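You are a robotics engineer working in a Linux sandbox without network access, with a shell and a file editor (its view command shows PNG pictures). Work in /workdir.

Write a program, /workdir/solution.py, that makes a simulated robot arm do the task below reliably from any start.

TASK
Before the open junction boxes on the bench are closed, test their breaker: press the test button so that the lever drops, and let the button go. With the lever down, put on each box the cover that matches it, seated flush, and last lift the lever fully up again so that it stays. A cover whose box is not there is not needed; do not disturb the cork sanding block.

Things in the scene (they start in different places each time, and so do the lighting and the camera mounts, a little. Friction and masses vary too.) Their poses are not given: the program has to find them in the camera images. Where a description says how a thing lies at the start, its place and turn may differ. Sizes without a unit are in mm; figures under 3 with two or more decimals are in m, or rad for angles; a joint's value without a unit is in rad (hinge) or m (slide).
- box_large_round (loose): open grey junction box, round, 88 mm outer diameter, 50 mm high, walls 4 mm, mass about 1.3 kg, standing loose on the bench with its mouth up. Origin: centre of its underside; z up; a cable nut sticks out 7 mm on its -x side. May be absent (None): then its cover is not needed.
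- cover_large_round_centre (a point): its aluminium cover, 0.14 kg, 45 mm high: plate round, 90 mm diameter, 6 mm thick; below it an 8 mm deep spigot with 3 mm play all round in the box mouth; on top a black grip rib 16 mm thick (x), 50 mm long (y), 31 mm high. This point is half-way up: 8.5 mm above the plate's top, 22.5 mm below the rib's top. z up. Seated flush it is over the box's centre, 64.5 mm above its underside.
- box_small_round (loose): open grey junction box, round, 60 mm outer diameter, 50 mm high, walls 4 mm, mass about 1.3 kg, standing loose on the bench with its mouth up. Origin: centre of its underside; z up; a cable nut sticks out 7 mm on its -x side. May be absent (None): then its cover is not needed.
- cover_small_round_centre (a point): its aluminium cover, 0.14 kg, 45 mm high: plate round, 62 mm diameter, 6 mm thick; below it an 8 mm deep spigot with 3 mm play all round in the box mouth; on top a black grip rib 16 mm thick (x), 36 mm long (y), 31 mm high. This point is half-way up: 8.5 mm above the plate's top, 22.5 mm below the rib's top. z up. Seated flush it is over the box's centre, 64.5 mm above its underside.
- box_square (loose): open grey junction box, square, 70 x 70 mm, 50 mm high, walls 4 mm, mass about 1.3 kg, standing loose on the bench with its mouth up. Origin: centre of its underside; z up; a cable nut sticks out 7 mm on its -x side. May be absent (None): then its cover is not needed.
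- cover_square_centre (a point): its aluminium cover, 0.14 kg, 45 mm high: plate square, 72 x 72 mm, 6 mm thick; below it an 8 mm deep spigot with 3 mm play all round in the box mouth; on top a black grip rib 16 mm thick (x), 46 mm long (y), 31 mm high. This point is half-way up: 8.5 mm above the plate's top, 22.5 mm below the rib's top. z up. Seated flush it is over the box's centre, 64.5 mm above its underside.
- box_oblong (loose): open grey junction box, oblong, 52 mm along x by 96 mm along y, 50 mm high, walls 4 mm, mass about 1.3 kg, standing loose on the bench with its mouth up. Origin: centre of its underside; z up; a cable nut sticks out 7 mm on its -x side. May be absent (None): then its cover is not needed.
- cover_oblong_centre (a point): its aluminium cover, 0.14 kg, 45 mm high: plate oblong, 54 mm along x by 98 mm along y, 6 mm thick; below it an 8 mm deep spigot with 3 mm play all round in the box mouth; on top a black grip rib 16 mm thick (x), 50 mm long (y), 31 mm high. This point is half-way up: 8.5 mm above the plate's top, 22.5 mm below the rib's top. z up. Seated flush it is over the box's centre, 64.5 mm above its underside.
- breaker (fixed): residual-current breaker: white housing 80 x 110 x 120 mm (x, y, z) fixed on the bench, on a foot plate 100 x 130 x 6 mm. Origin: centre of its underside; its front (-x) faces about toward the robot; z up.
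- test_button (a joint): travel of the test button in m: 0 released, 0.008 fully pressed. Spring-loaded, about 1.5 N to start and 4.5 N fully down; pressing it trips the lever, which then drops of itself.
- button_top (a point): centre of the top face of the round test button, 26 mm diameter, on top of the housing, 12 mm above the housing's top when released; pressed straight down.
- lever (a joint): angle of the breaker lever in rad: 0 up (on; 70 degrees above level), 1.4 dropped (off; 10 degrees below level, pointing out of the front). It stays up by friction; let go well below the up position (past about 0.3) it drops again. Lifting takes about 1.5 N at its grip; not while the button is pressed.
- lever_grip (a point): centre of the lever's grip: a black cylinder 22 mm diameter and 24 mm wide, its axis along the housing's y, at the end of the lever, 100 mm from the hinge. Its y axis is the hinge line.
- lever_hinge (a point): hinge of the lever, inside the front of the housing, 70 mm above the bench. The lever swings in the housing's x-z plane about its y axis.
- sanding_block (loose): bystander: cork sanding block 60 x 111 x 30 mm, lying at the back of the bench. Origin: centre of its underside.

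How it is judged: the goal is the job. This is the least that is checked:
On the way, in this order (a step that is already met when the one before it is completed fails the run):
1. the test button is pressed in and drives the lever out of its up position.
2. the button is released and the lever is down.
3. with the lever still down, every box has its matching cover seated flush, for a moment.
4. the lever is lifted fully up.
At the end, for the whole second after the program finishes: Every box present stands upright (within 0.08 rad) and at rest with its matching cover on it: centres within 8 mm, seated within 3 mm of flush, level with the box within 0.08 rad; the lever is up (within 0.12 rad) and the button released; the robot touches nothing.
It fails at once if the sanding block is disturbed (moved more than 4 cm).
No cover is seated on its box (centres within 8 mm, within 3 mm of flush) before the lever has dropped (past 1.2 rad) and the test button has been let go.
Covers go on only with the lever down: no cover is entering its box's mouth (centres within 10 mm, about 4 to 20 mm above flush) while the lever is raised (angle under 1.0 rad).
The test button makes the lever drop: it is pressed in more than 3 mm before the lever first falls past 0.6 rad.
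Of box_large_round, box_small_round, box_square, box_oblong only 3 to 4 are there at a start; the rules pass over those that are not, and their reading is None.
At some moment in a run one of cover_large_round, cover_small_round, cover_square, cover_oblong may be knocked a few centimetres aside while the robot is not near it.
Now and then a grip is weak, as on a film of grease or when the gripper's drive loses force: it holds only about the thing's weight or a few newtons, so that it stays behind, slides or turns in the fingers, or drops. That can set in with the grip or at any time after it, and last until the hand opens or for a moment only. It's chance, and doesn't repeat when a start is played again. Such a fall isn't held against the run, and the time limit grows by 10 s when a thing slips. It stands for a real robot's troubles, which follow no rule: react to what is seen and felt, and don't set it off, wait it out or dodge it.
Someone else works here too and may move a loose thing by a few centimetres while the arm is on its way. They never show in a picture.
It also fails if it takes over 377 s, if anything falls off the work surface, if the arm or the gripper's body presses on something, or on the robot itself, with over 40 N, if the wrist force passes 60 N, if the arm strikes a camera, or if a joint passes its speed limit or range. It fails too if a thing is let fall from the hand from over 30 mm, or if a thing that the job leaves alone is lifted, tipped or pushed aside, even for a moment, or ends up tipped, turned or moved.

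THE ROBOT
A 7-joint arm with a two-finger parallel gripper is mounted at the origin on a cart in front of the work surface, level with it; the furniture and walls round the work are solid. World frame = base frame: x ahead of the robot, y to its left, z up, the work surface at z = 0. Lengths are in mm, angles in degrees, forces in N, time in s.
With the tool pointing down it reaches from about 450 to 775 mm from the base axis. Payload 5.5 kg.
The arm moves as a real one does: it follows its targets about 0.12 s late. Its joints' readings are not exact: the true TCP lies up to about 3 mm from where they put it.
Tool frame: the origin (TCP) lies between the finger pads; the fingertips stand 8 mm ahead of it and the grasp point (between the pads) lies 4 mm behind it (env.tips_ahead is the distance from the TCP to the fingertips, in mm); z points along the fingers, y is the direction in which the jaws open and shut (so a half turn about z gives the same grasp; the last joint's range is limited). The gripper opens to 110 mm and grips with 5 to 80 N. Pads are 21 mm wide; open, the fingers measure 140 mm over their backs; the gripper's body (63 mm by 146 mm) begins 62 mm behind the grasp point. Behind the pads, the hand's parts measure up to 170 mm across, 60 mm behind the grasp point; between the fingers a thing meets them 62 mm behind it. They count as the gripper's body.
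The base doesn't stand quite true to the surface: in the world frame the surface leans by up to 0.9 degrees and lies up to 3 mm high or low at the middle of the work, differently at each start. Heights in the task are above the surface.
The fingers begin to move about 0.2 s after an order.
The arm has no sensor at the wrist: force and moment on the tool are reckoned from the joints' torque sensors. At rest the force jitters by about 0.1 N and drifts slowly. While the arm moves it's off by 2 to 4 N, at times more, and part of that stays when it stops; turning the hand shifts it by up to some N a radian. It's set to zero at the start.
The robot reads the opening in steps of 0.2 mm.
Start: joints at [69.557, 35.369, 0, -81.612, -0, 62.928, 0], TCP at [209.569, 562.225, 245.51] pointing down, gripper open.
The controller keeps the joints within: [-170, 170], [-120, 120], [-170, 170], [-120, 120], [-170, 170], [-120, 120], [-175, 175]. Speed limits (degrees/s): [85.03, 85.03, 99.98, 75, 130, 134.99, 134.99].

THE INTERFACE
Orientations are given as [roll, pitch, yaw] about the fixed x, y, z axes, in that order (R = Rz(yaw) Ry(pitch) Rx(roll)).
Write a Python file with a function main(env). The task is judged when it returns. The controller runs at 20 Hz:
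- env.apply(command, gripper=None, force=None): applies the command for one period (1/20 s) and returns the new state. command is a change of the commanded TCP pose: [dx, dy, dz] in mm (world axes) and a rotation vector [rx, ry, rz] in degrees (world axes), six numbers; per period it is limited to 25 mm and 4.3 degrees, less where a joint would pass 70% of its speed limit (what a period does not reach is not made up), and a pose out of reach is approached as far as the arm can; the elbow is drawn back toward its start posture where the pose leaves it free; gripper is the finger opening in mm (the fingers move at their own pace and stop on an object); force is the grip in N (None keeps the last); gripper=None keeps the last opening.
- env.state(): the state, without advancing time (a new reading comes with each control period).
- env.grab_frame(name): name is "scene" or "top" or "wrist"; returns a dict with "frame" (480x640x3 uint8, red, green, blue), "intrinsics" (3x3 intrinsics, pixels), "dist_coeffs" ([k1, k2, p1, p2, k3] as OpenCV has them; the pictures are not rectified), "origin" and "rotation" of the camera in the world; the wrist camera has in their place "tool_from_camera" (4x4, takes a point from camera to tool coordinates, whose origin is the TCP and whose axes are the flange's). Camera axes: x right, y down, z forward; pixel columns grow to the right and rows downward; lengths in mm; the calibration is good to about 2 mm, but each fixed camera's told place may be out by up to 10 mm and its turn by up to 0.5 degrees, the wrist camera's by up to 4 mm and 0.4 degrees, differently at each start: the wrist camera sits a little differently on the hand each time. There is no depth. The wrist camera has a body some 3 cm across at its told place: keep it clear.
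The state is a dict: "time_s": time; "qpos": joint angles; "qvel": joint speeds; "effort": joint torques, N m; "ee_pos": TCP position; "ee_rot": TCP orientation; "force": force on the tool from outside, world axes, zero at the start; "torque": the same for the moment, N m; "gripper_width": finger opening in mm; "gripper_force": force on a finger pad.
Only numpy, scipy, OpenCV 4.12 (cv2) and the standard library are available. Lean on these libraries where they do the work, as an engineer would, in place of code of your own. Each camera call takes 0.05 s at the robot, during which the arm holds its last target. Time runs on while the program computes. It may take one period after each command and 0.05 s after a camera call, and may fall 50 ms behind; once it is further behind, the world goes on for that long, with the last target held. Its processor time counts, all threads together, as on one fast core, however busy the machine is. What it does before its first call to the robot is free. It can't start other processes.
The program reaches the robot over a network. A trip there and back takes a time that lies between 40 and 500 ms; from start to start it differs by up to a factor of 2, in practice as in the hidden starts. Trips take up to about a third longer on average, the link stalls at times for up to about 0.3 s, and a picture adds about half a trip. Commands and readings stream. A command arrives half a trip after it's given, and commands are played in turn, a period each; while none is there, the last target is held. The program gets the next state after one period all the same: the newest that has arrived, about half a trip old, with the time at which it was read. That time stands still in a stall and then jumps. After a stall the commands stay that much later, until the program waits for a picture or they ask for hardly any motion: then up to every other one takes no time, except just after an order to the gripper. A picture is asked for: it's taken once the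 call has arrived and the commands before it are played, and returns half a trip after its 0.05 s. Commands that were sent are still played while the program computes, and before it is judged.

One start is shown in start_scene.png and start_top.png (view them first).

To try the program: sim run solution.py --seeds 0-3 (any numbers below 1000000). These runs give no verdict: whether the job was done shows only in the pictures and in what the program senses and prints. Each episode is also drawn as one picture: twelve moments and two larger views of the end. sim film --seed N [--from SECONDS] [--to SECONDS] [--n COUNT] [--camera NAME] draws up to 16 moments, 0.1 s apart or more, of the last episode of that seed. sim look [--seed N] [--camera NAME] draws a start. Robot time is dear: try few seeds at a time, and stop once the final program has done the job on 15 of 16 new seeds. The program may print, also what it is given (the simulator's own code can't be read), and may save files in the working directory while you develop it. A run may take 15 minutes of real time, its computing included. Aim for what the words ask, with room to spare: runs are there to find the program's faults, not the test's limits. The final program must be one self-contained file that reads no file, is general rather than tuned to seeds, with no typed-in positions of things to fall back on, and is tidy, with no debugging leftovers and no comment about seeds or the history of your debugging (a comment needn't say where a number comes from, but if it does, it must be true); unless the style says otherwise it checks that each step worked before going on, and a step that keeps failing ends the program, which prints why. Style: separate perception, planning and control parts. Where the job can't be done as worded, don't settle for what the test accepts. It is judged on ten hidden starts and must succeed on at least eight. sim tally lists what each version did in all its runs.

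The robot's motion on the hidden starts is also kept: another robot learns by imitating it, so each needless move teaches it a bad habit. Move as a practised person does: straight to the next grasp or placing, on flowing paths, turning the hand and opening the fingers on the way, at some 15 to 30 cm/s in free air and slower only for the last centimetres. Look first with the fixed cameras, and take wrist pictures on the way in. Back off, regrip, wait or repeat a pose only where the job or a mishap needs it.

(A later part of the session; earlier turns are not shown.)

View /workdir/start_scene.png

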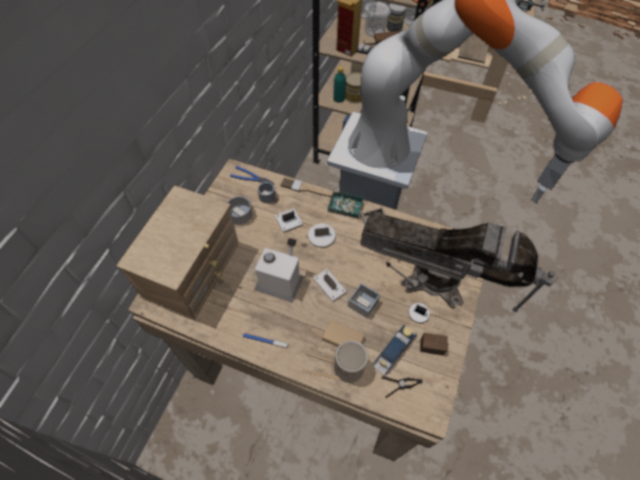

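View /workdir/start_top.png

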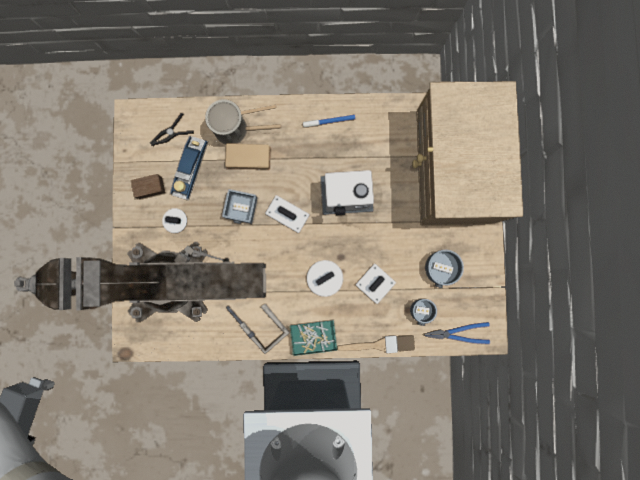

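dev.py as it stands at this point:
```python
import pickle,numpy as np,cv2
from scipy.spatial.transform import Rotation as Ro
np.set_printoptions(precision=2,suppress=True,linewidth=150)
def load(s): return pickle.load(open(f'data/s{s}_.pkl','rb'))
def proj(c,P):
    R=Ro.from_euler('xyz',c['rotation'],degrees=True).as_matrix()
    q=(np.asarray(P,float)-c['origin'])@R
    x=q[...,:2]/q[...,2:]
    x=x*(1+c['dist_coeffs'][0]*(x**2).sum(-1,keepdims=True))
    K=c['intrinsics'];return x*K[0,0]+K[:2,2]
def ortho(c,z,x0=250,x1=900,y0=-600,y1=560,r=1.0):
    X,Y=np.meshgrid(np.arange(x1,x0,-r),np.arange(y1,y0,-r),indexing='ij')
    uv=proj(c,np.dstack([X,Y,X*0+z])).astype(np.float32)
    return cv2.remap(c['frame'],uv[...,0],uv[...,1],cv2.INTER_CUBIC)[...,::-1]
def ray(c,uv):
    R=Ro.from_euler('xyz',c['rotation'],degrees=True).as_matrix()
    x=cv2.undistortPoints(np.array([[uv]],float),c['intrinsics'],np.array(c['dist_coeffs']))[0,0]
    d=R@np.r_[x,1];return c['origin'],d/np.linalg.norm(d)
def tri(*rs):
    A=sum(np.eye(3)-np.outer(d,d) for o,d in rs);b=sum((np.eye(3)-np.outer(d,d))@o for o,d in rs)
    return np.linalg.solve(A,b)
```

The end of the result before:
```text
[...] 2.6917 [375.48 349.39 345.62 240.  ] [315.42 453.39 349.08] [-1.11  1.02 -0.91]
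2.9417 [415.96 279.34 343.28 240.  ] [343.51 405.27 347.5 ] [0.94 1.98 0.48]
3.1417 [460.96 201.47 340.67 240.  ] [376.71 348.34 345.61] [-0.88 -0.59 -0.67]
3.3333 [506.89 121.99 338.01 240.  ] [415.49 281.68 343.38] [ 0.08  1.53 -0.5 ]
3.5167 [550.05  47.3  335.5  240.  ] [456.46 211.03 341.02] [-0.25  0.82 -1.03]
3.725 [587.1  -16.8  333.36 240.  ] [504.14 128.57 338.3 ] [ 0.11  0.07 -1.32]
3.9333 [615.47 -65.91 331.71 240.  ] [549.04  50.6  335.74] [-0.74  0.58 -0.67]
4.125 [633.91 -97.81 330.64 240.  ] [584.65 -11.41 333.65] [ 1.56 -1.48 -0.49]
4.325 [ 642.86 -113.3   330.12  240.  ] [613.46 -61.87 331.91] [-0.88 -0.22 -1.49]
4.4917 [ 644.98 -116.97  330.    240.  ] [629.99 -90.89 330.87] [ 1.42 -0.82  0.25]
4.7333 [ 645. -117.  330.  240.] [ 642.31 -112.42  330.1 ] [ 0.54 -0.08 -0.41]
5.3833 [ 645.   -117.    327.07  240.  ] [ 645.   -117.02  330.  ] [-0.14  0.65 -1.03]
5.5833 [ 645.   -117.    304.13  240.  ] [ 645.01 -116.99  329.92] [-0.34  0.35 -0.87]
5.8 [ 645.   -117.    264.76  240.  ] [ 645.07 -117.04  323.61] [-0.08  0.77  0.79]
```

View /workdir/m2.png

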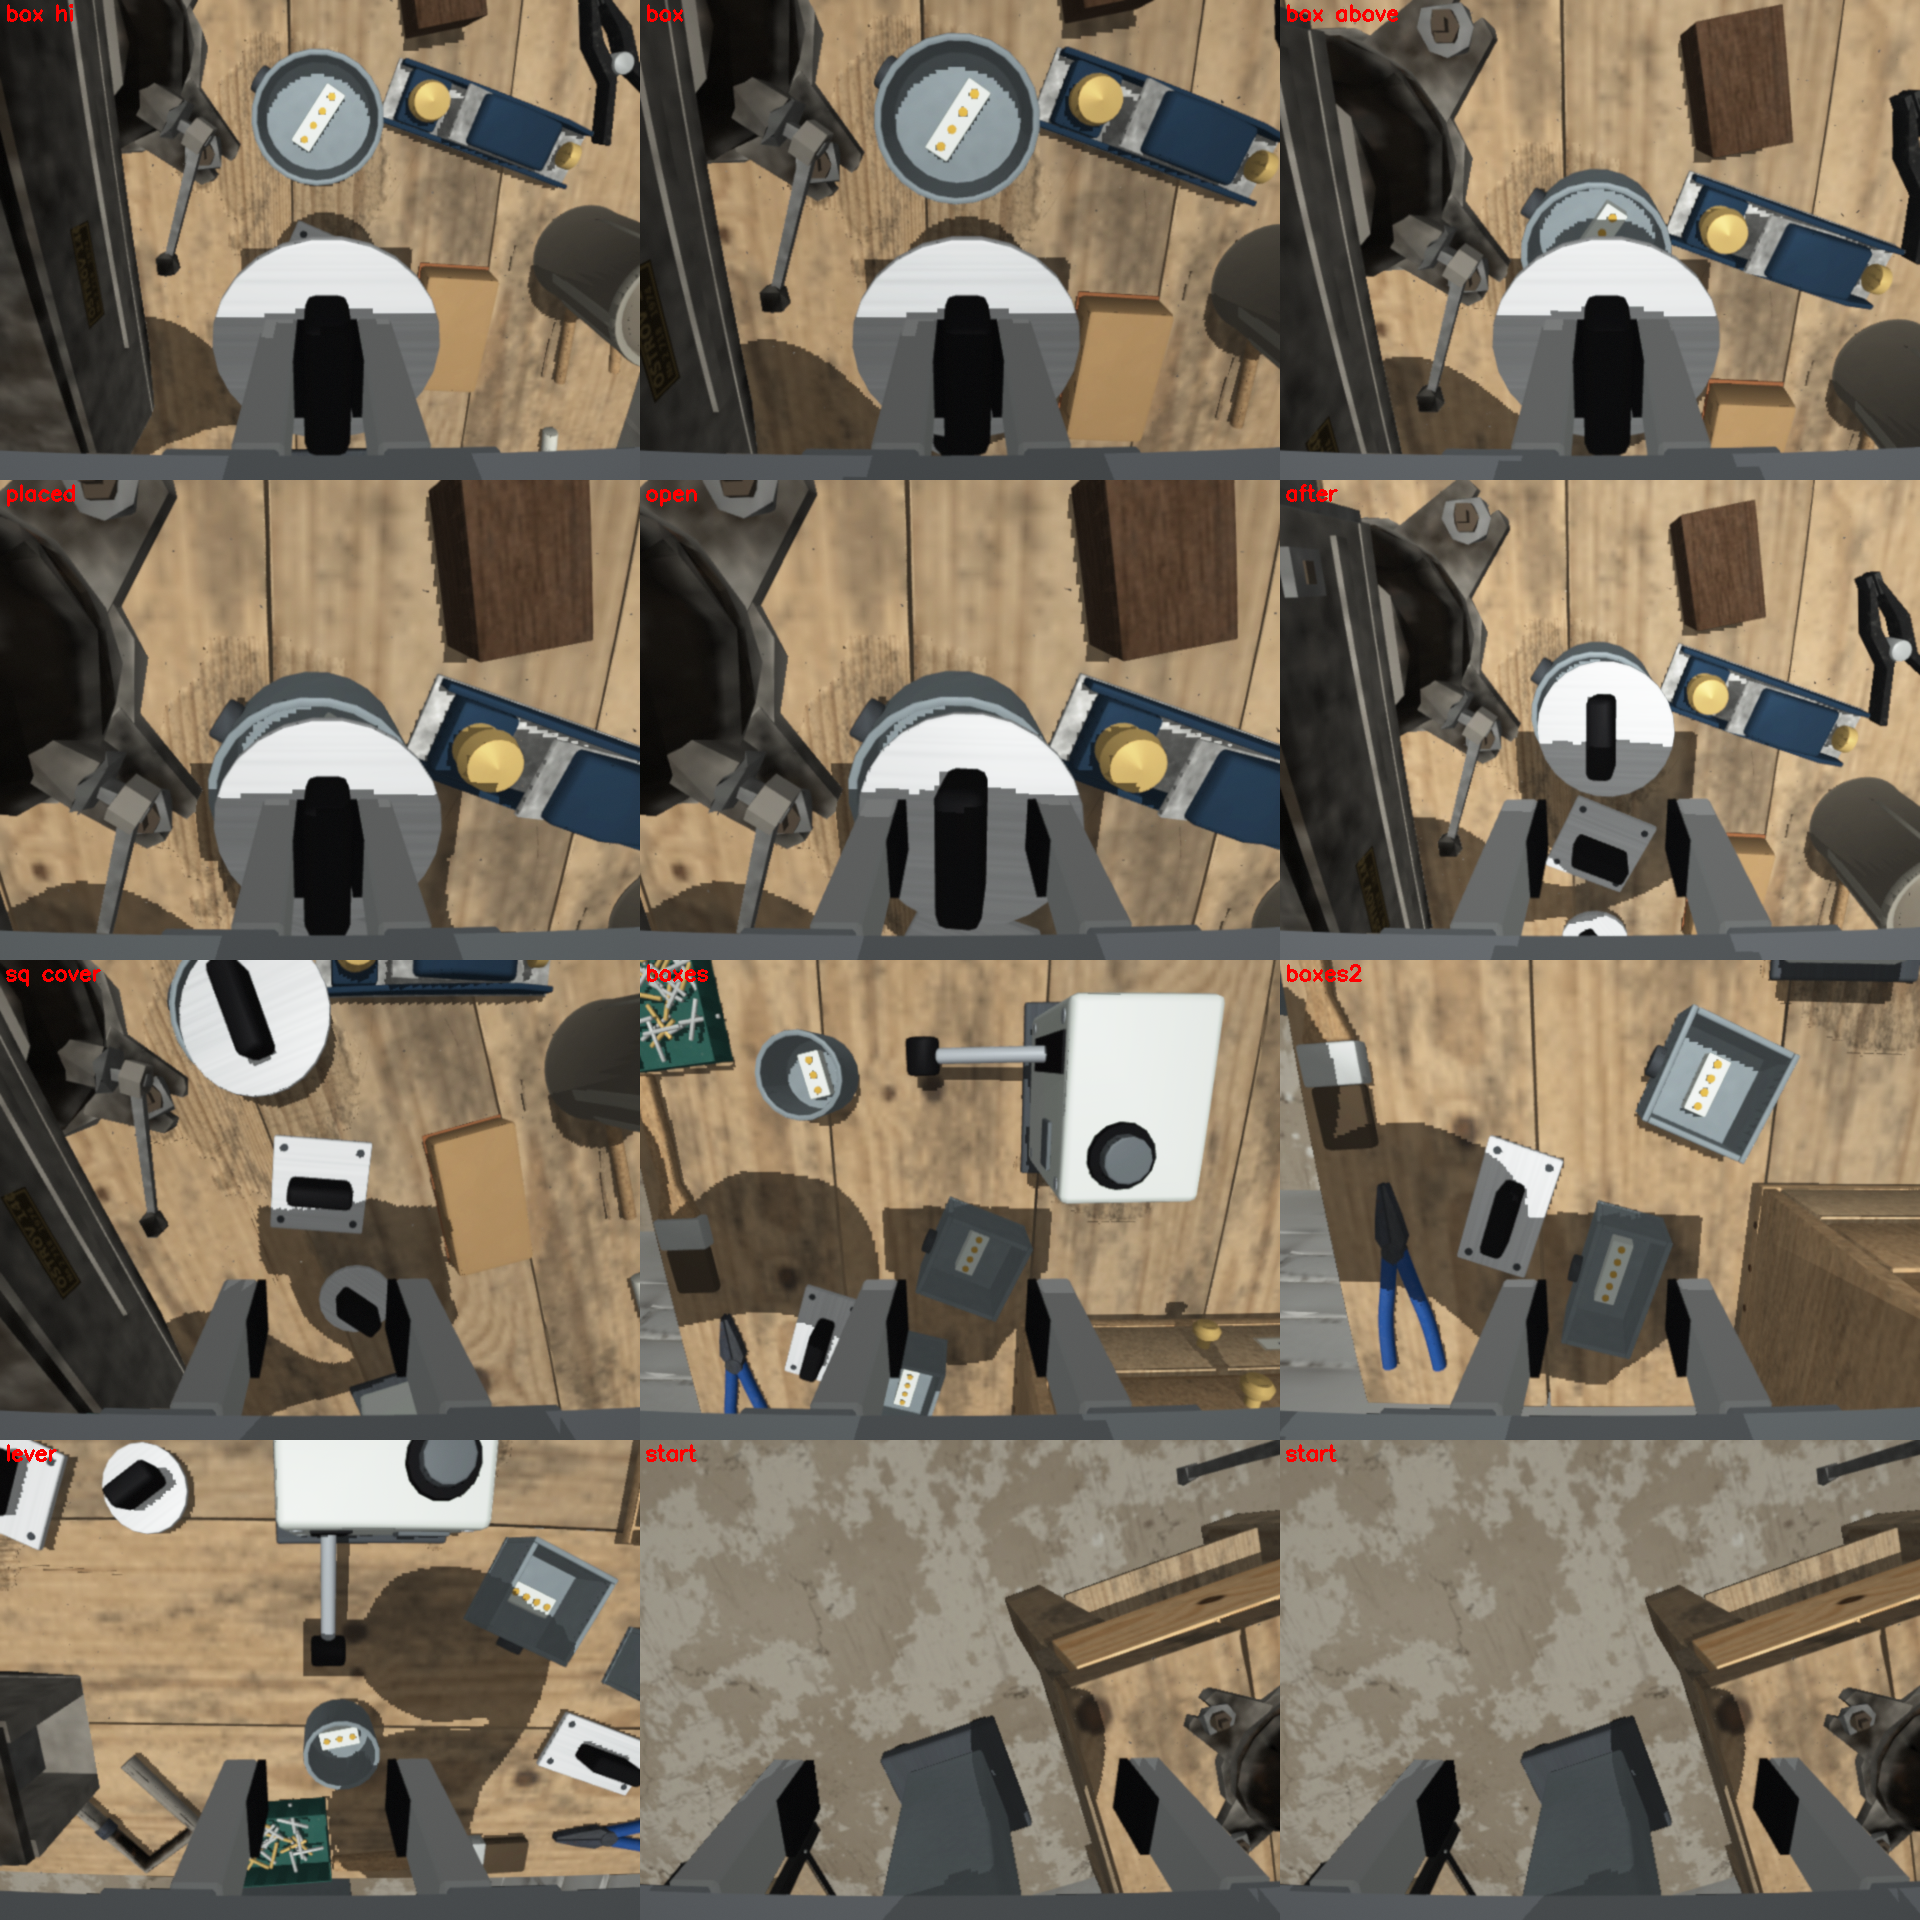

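```bash
cd /workdir; python3 - <<'E'
from dev import *
log,pics=pickle.load(open('data/probe1.pkl','rb'))
out=[]
for i in (0,6,2):
    n,f,s,c=pics[i];T=f['tool_from_camera']
    cam=dict(f,origin=T[:3,3],rotation=Ro.from_matrix(T[:3,:3]).as_euler('xyz',degrees=True))
    im=cv2.resize((255*(f['frame'][300:470,100:560,::-1]/255)**.6).astype('u1'),None,fx=4,fy=4,interpolation=cv2.INTER_CUBIC)
    for sg in(-1,1):
        y=sg*s['gripper_width']/2
        uv=(proj(cam,[[-10.5,y,8],[10.5,y,8],[10.5,y,-16],[-10.5,y,-16]])-[100,300]+.5)*4-.5
        cv2.polylines(im,[uv.round().astype('i4')],True,(0,0,255))
    out.append(im)
cv2.imwrite('m.png',np.vstack(out))
def feat(im):
    im=im.astype('f4');return (im[...,0]-im[...,2])/(im[...,0]+im[...,2]+8)
cv2.imwrite('m2.png',np.vstack([np.hstack([np.clip(feat(pics[i][1]['frame'])*500+80,0,255) for i in r]) for r in((2,6,11),(17,18,14))]))
E
```

View /workdir/m.png

View /workdir/m2.png

```text
[ WARN:0@0.311] global loadsave.cpp:1063 imwrite_ Unsupported depth image for selected encoder is fallbacked to CV_8U.
```

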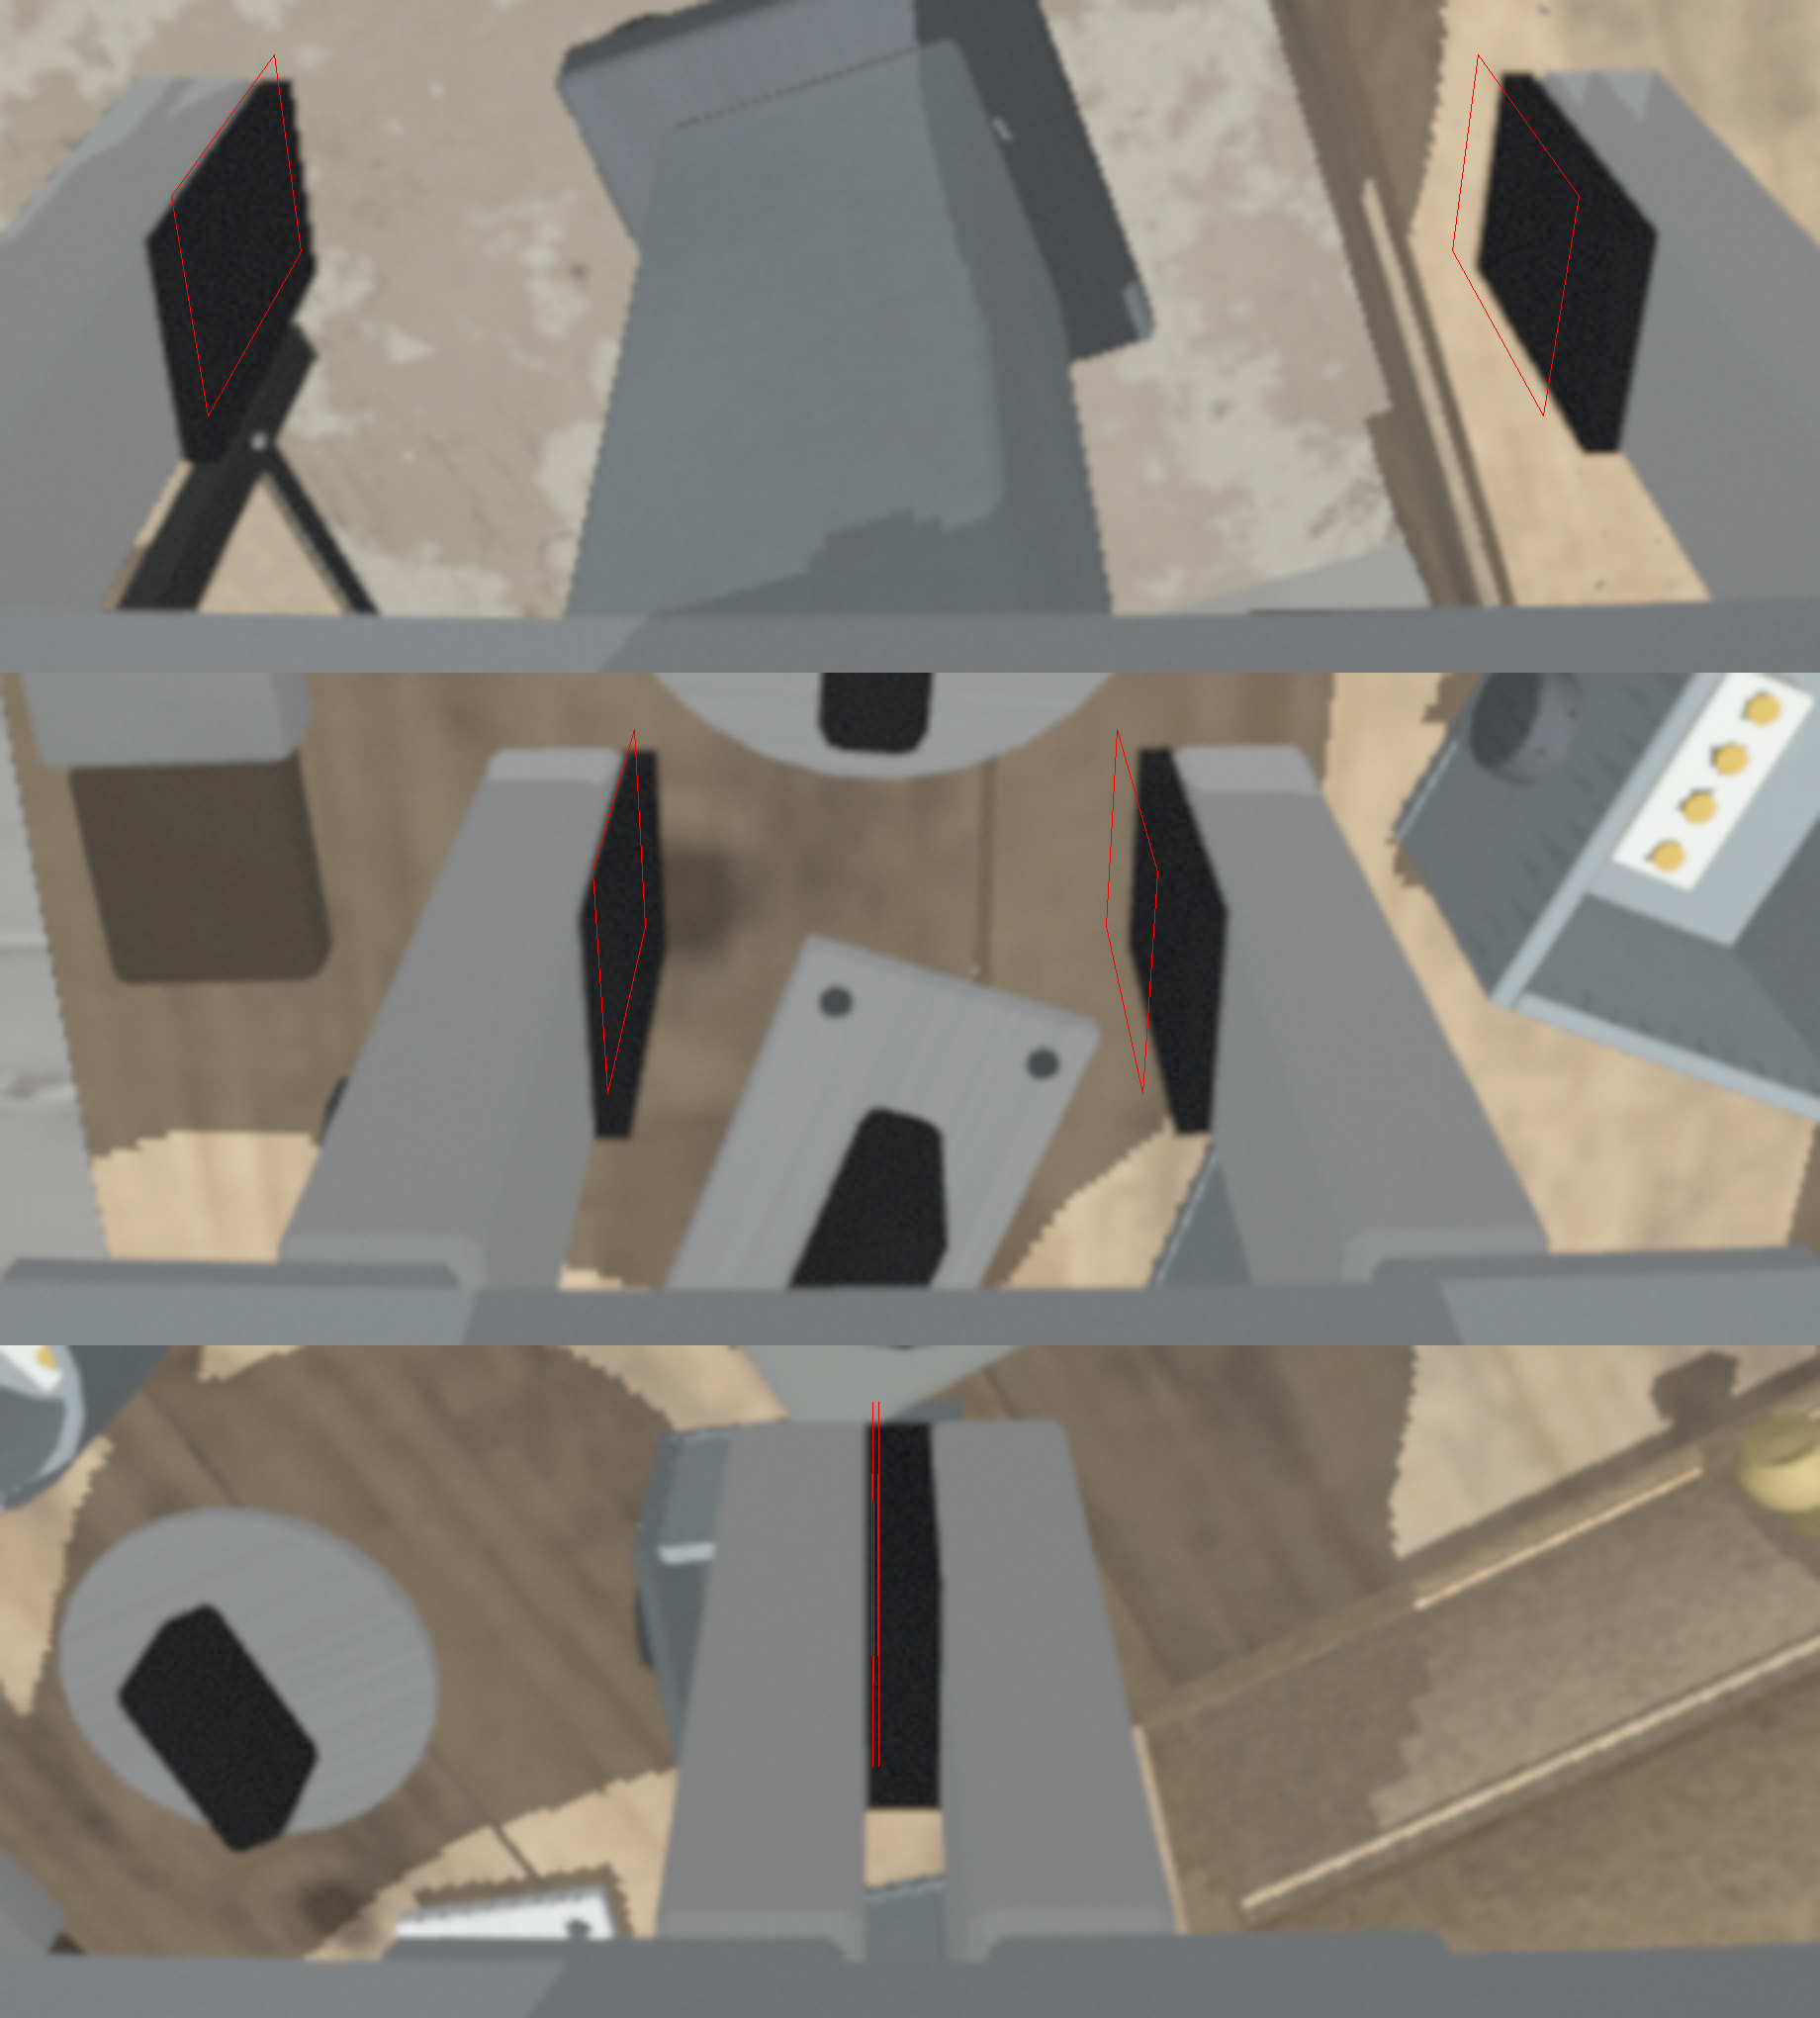

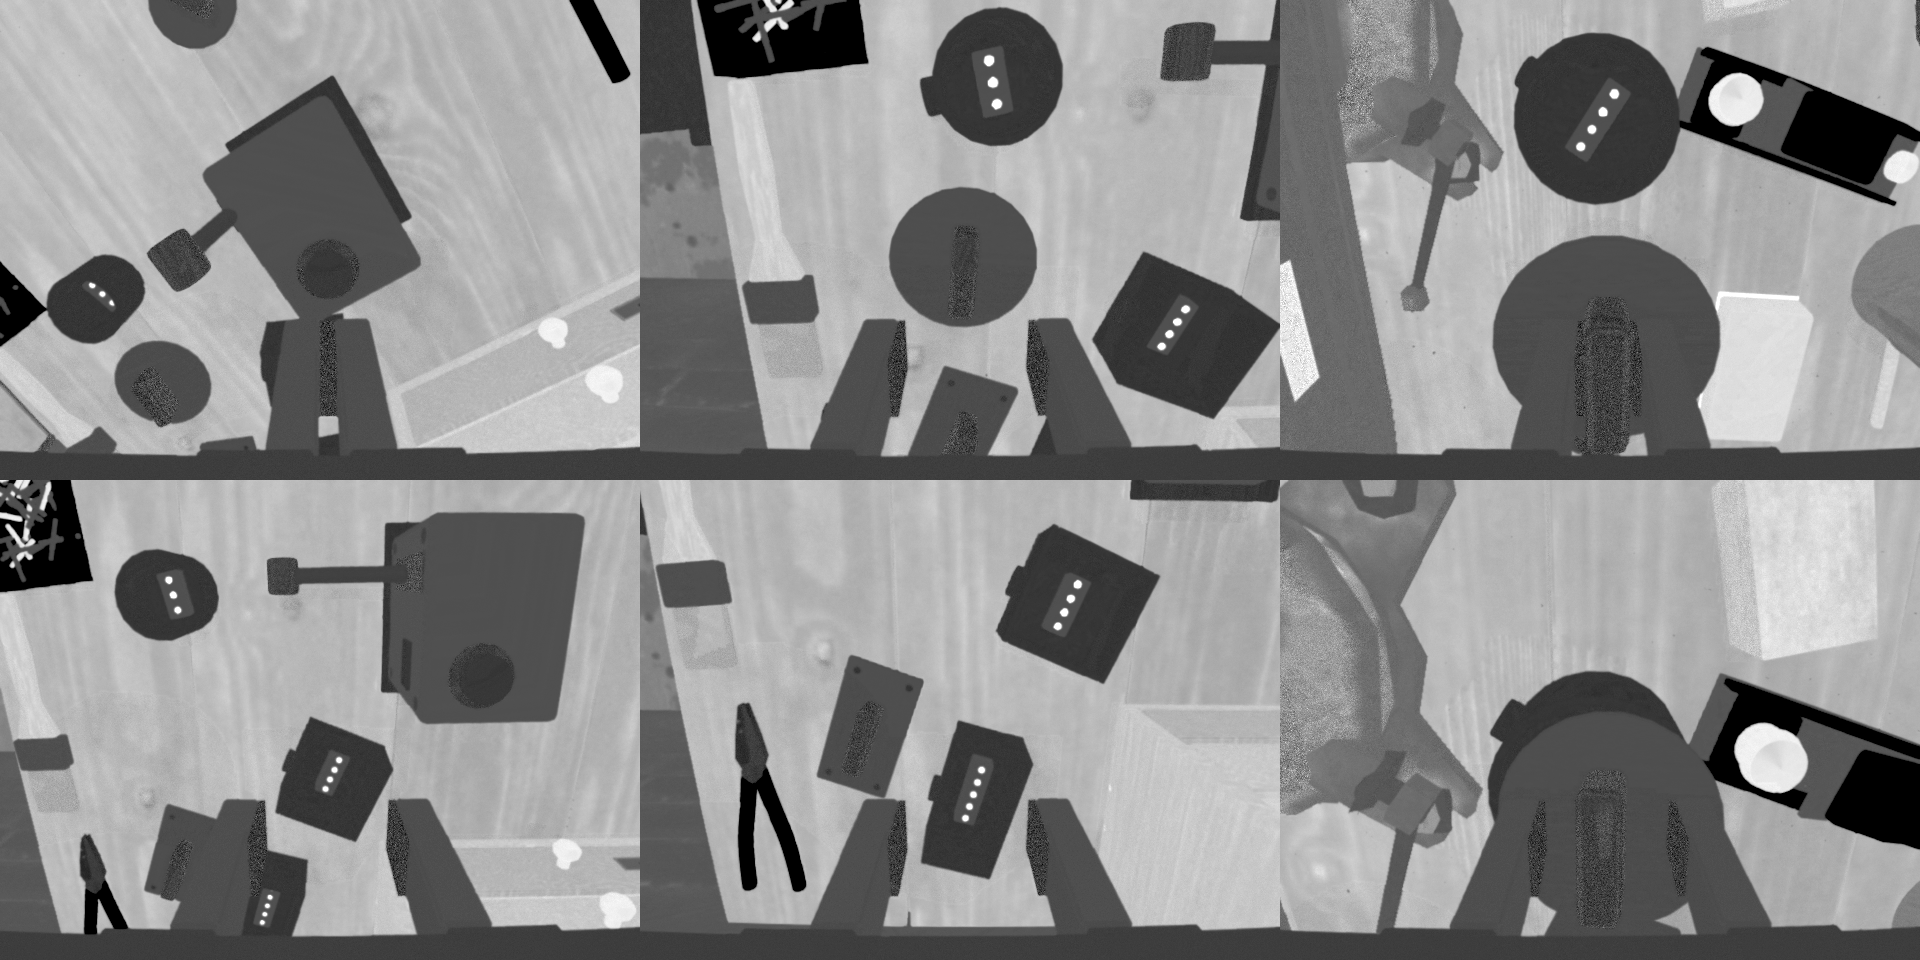

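```bash
cd /workdir; python3 - <<'E'
from dev import *
log,pics=pickle.load(open('data/probe1.pkl','rb'))
def wcam(i):
    n,f,s,c=pics[i];T=f['tool_from_camera'];R=Ro.from_euler('xyz',s['ee_rot'],degrees=True).as_matrix()
    return dict(f,origin=s['ee_pos']+R@T[:3,3],rotation=Ro.from_matrix(R@T[:3,:3]).as_euler('xyz',degrees=True))
def wall(c,y,x0,x1,z0,z1,r=3):
    X,Z=np.meshgrid(np.arange(x0,x1,r),np.arange(z1,z0,-r))
    uv=proj(c,np.dstack([X,X*0+y,Z])).astype('f4')
    return cv2.remap(c['frame'],uv[...,0],uv[...,1],cv2.INTER_CUBIC)[...,::-1]
def hp(i):
    g=i.mean(2).astype('f4');g=cv2.GaussianBlur(g,(0,0),2)-cv2.GaussianBlur(g,(0,0),8);return g
for s in range(1,16):
    d=load(s);sc=[]
    ys=np.arange(-500,-660,-4)
    for y in ys:
        a=hp(wall(d['top'],y,-100,600,50,420));b=hp(wall(d['scene'],y,-100,600,50,420))
        sc.append(cv2.matchTemplate(a,b[2:-2,8:-8],cv2.TM_CCOEFF_NORMED).max())
    print(s,ys[np.argmax(sc)],round(max(sc),2))
# floor height
for s in range(1,8):
    d=load(s);sc=[];zs=np.arange(-650,-950,-5)
    for z in zs:
        a=hp(ortho(d['top'],z,500,1150,850,1150,4));b=hp(ortho(d['scene'],z,500,1150,850,1150,4))
        sc.append(cv2.matchTemplate(a,b[5:-5,5:-5],cv2.TM_CCOEFF_NORMED).max())
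    print('floor',zs[np.argmax(sc)],round(max(sc),2))
o,r=ray(wcam(5),(60,276));print([(h,(o+r*(h-o[2])/r[2]).round()) for h in(-700,-750,-800,-850)])
d=load(2)
def vise(c,x):
    Y,Z=np.meshgrid(np.arange(700,0,-1.),np.arange(400,-50,-1.))
    uv=proj(c,np.dstack([Y*0+x,Y,Z])).astype('f4');im=cv2.remap((255*(c['frame']/255)**.6).astype('u1'),uv[...,0],uv[...,1],cv2.INTER_CUBIC)[...,::-1].copy()
    for k in range(0,700,50): im[:,k]=(0,0,255)
    for k in range(0,450,50): im[k]=(0,0,255)
    return im
cv2.imwrite('m.png',np.vstack([np.hstack([vise(load(s)['scene'],x) for s in(2,4)]) for x in(450,525)]))
E
```

View /workdir/m.png

```text
1 -520 0.42
2 -552 0.4
3 -560 0.54
4 -512 0.46
5 -516 0.5
6 -552 0.55
7 -548 0.59
8 -552 0.57
9 -540 0.57
10 -536 0.38
11 -524 0.28
12 -512 0.47
13 -536 0.41
14 -540 0.44
15 -548 0.56
floor -895 0.11
floor -790 0.11
floor -740 0.12
floor -720 0.15
floor -695 0.15
floor -745 0.12
floor -690 0.13
[(-700, array([-266., -520., -700.])), (-750, array([-300., -541., -750.])), (-800, array([-334., -561., -800.])), (-850, array([-368., -582., -850.]))]
```

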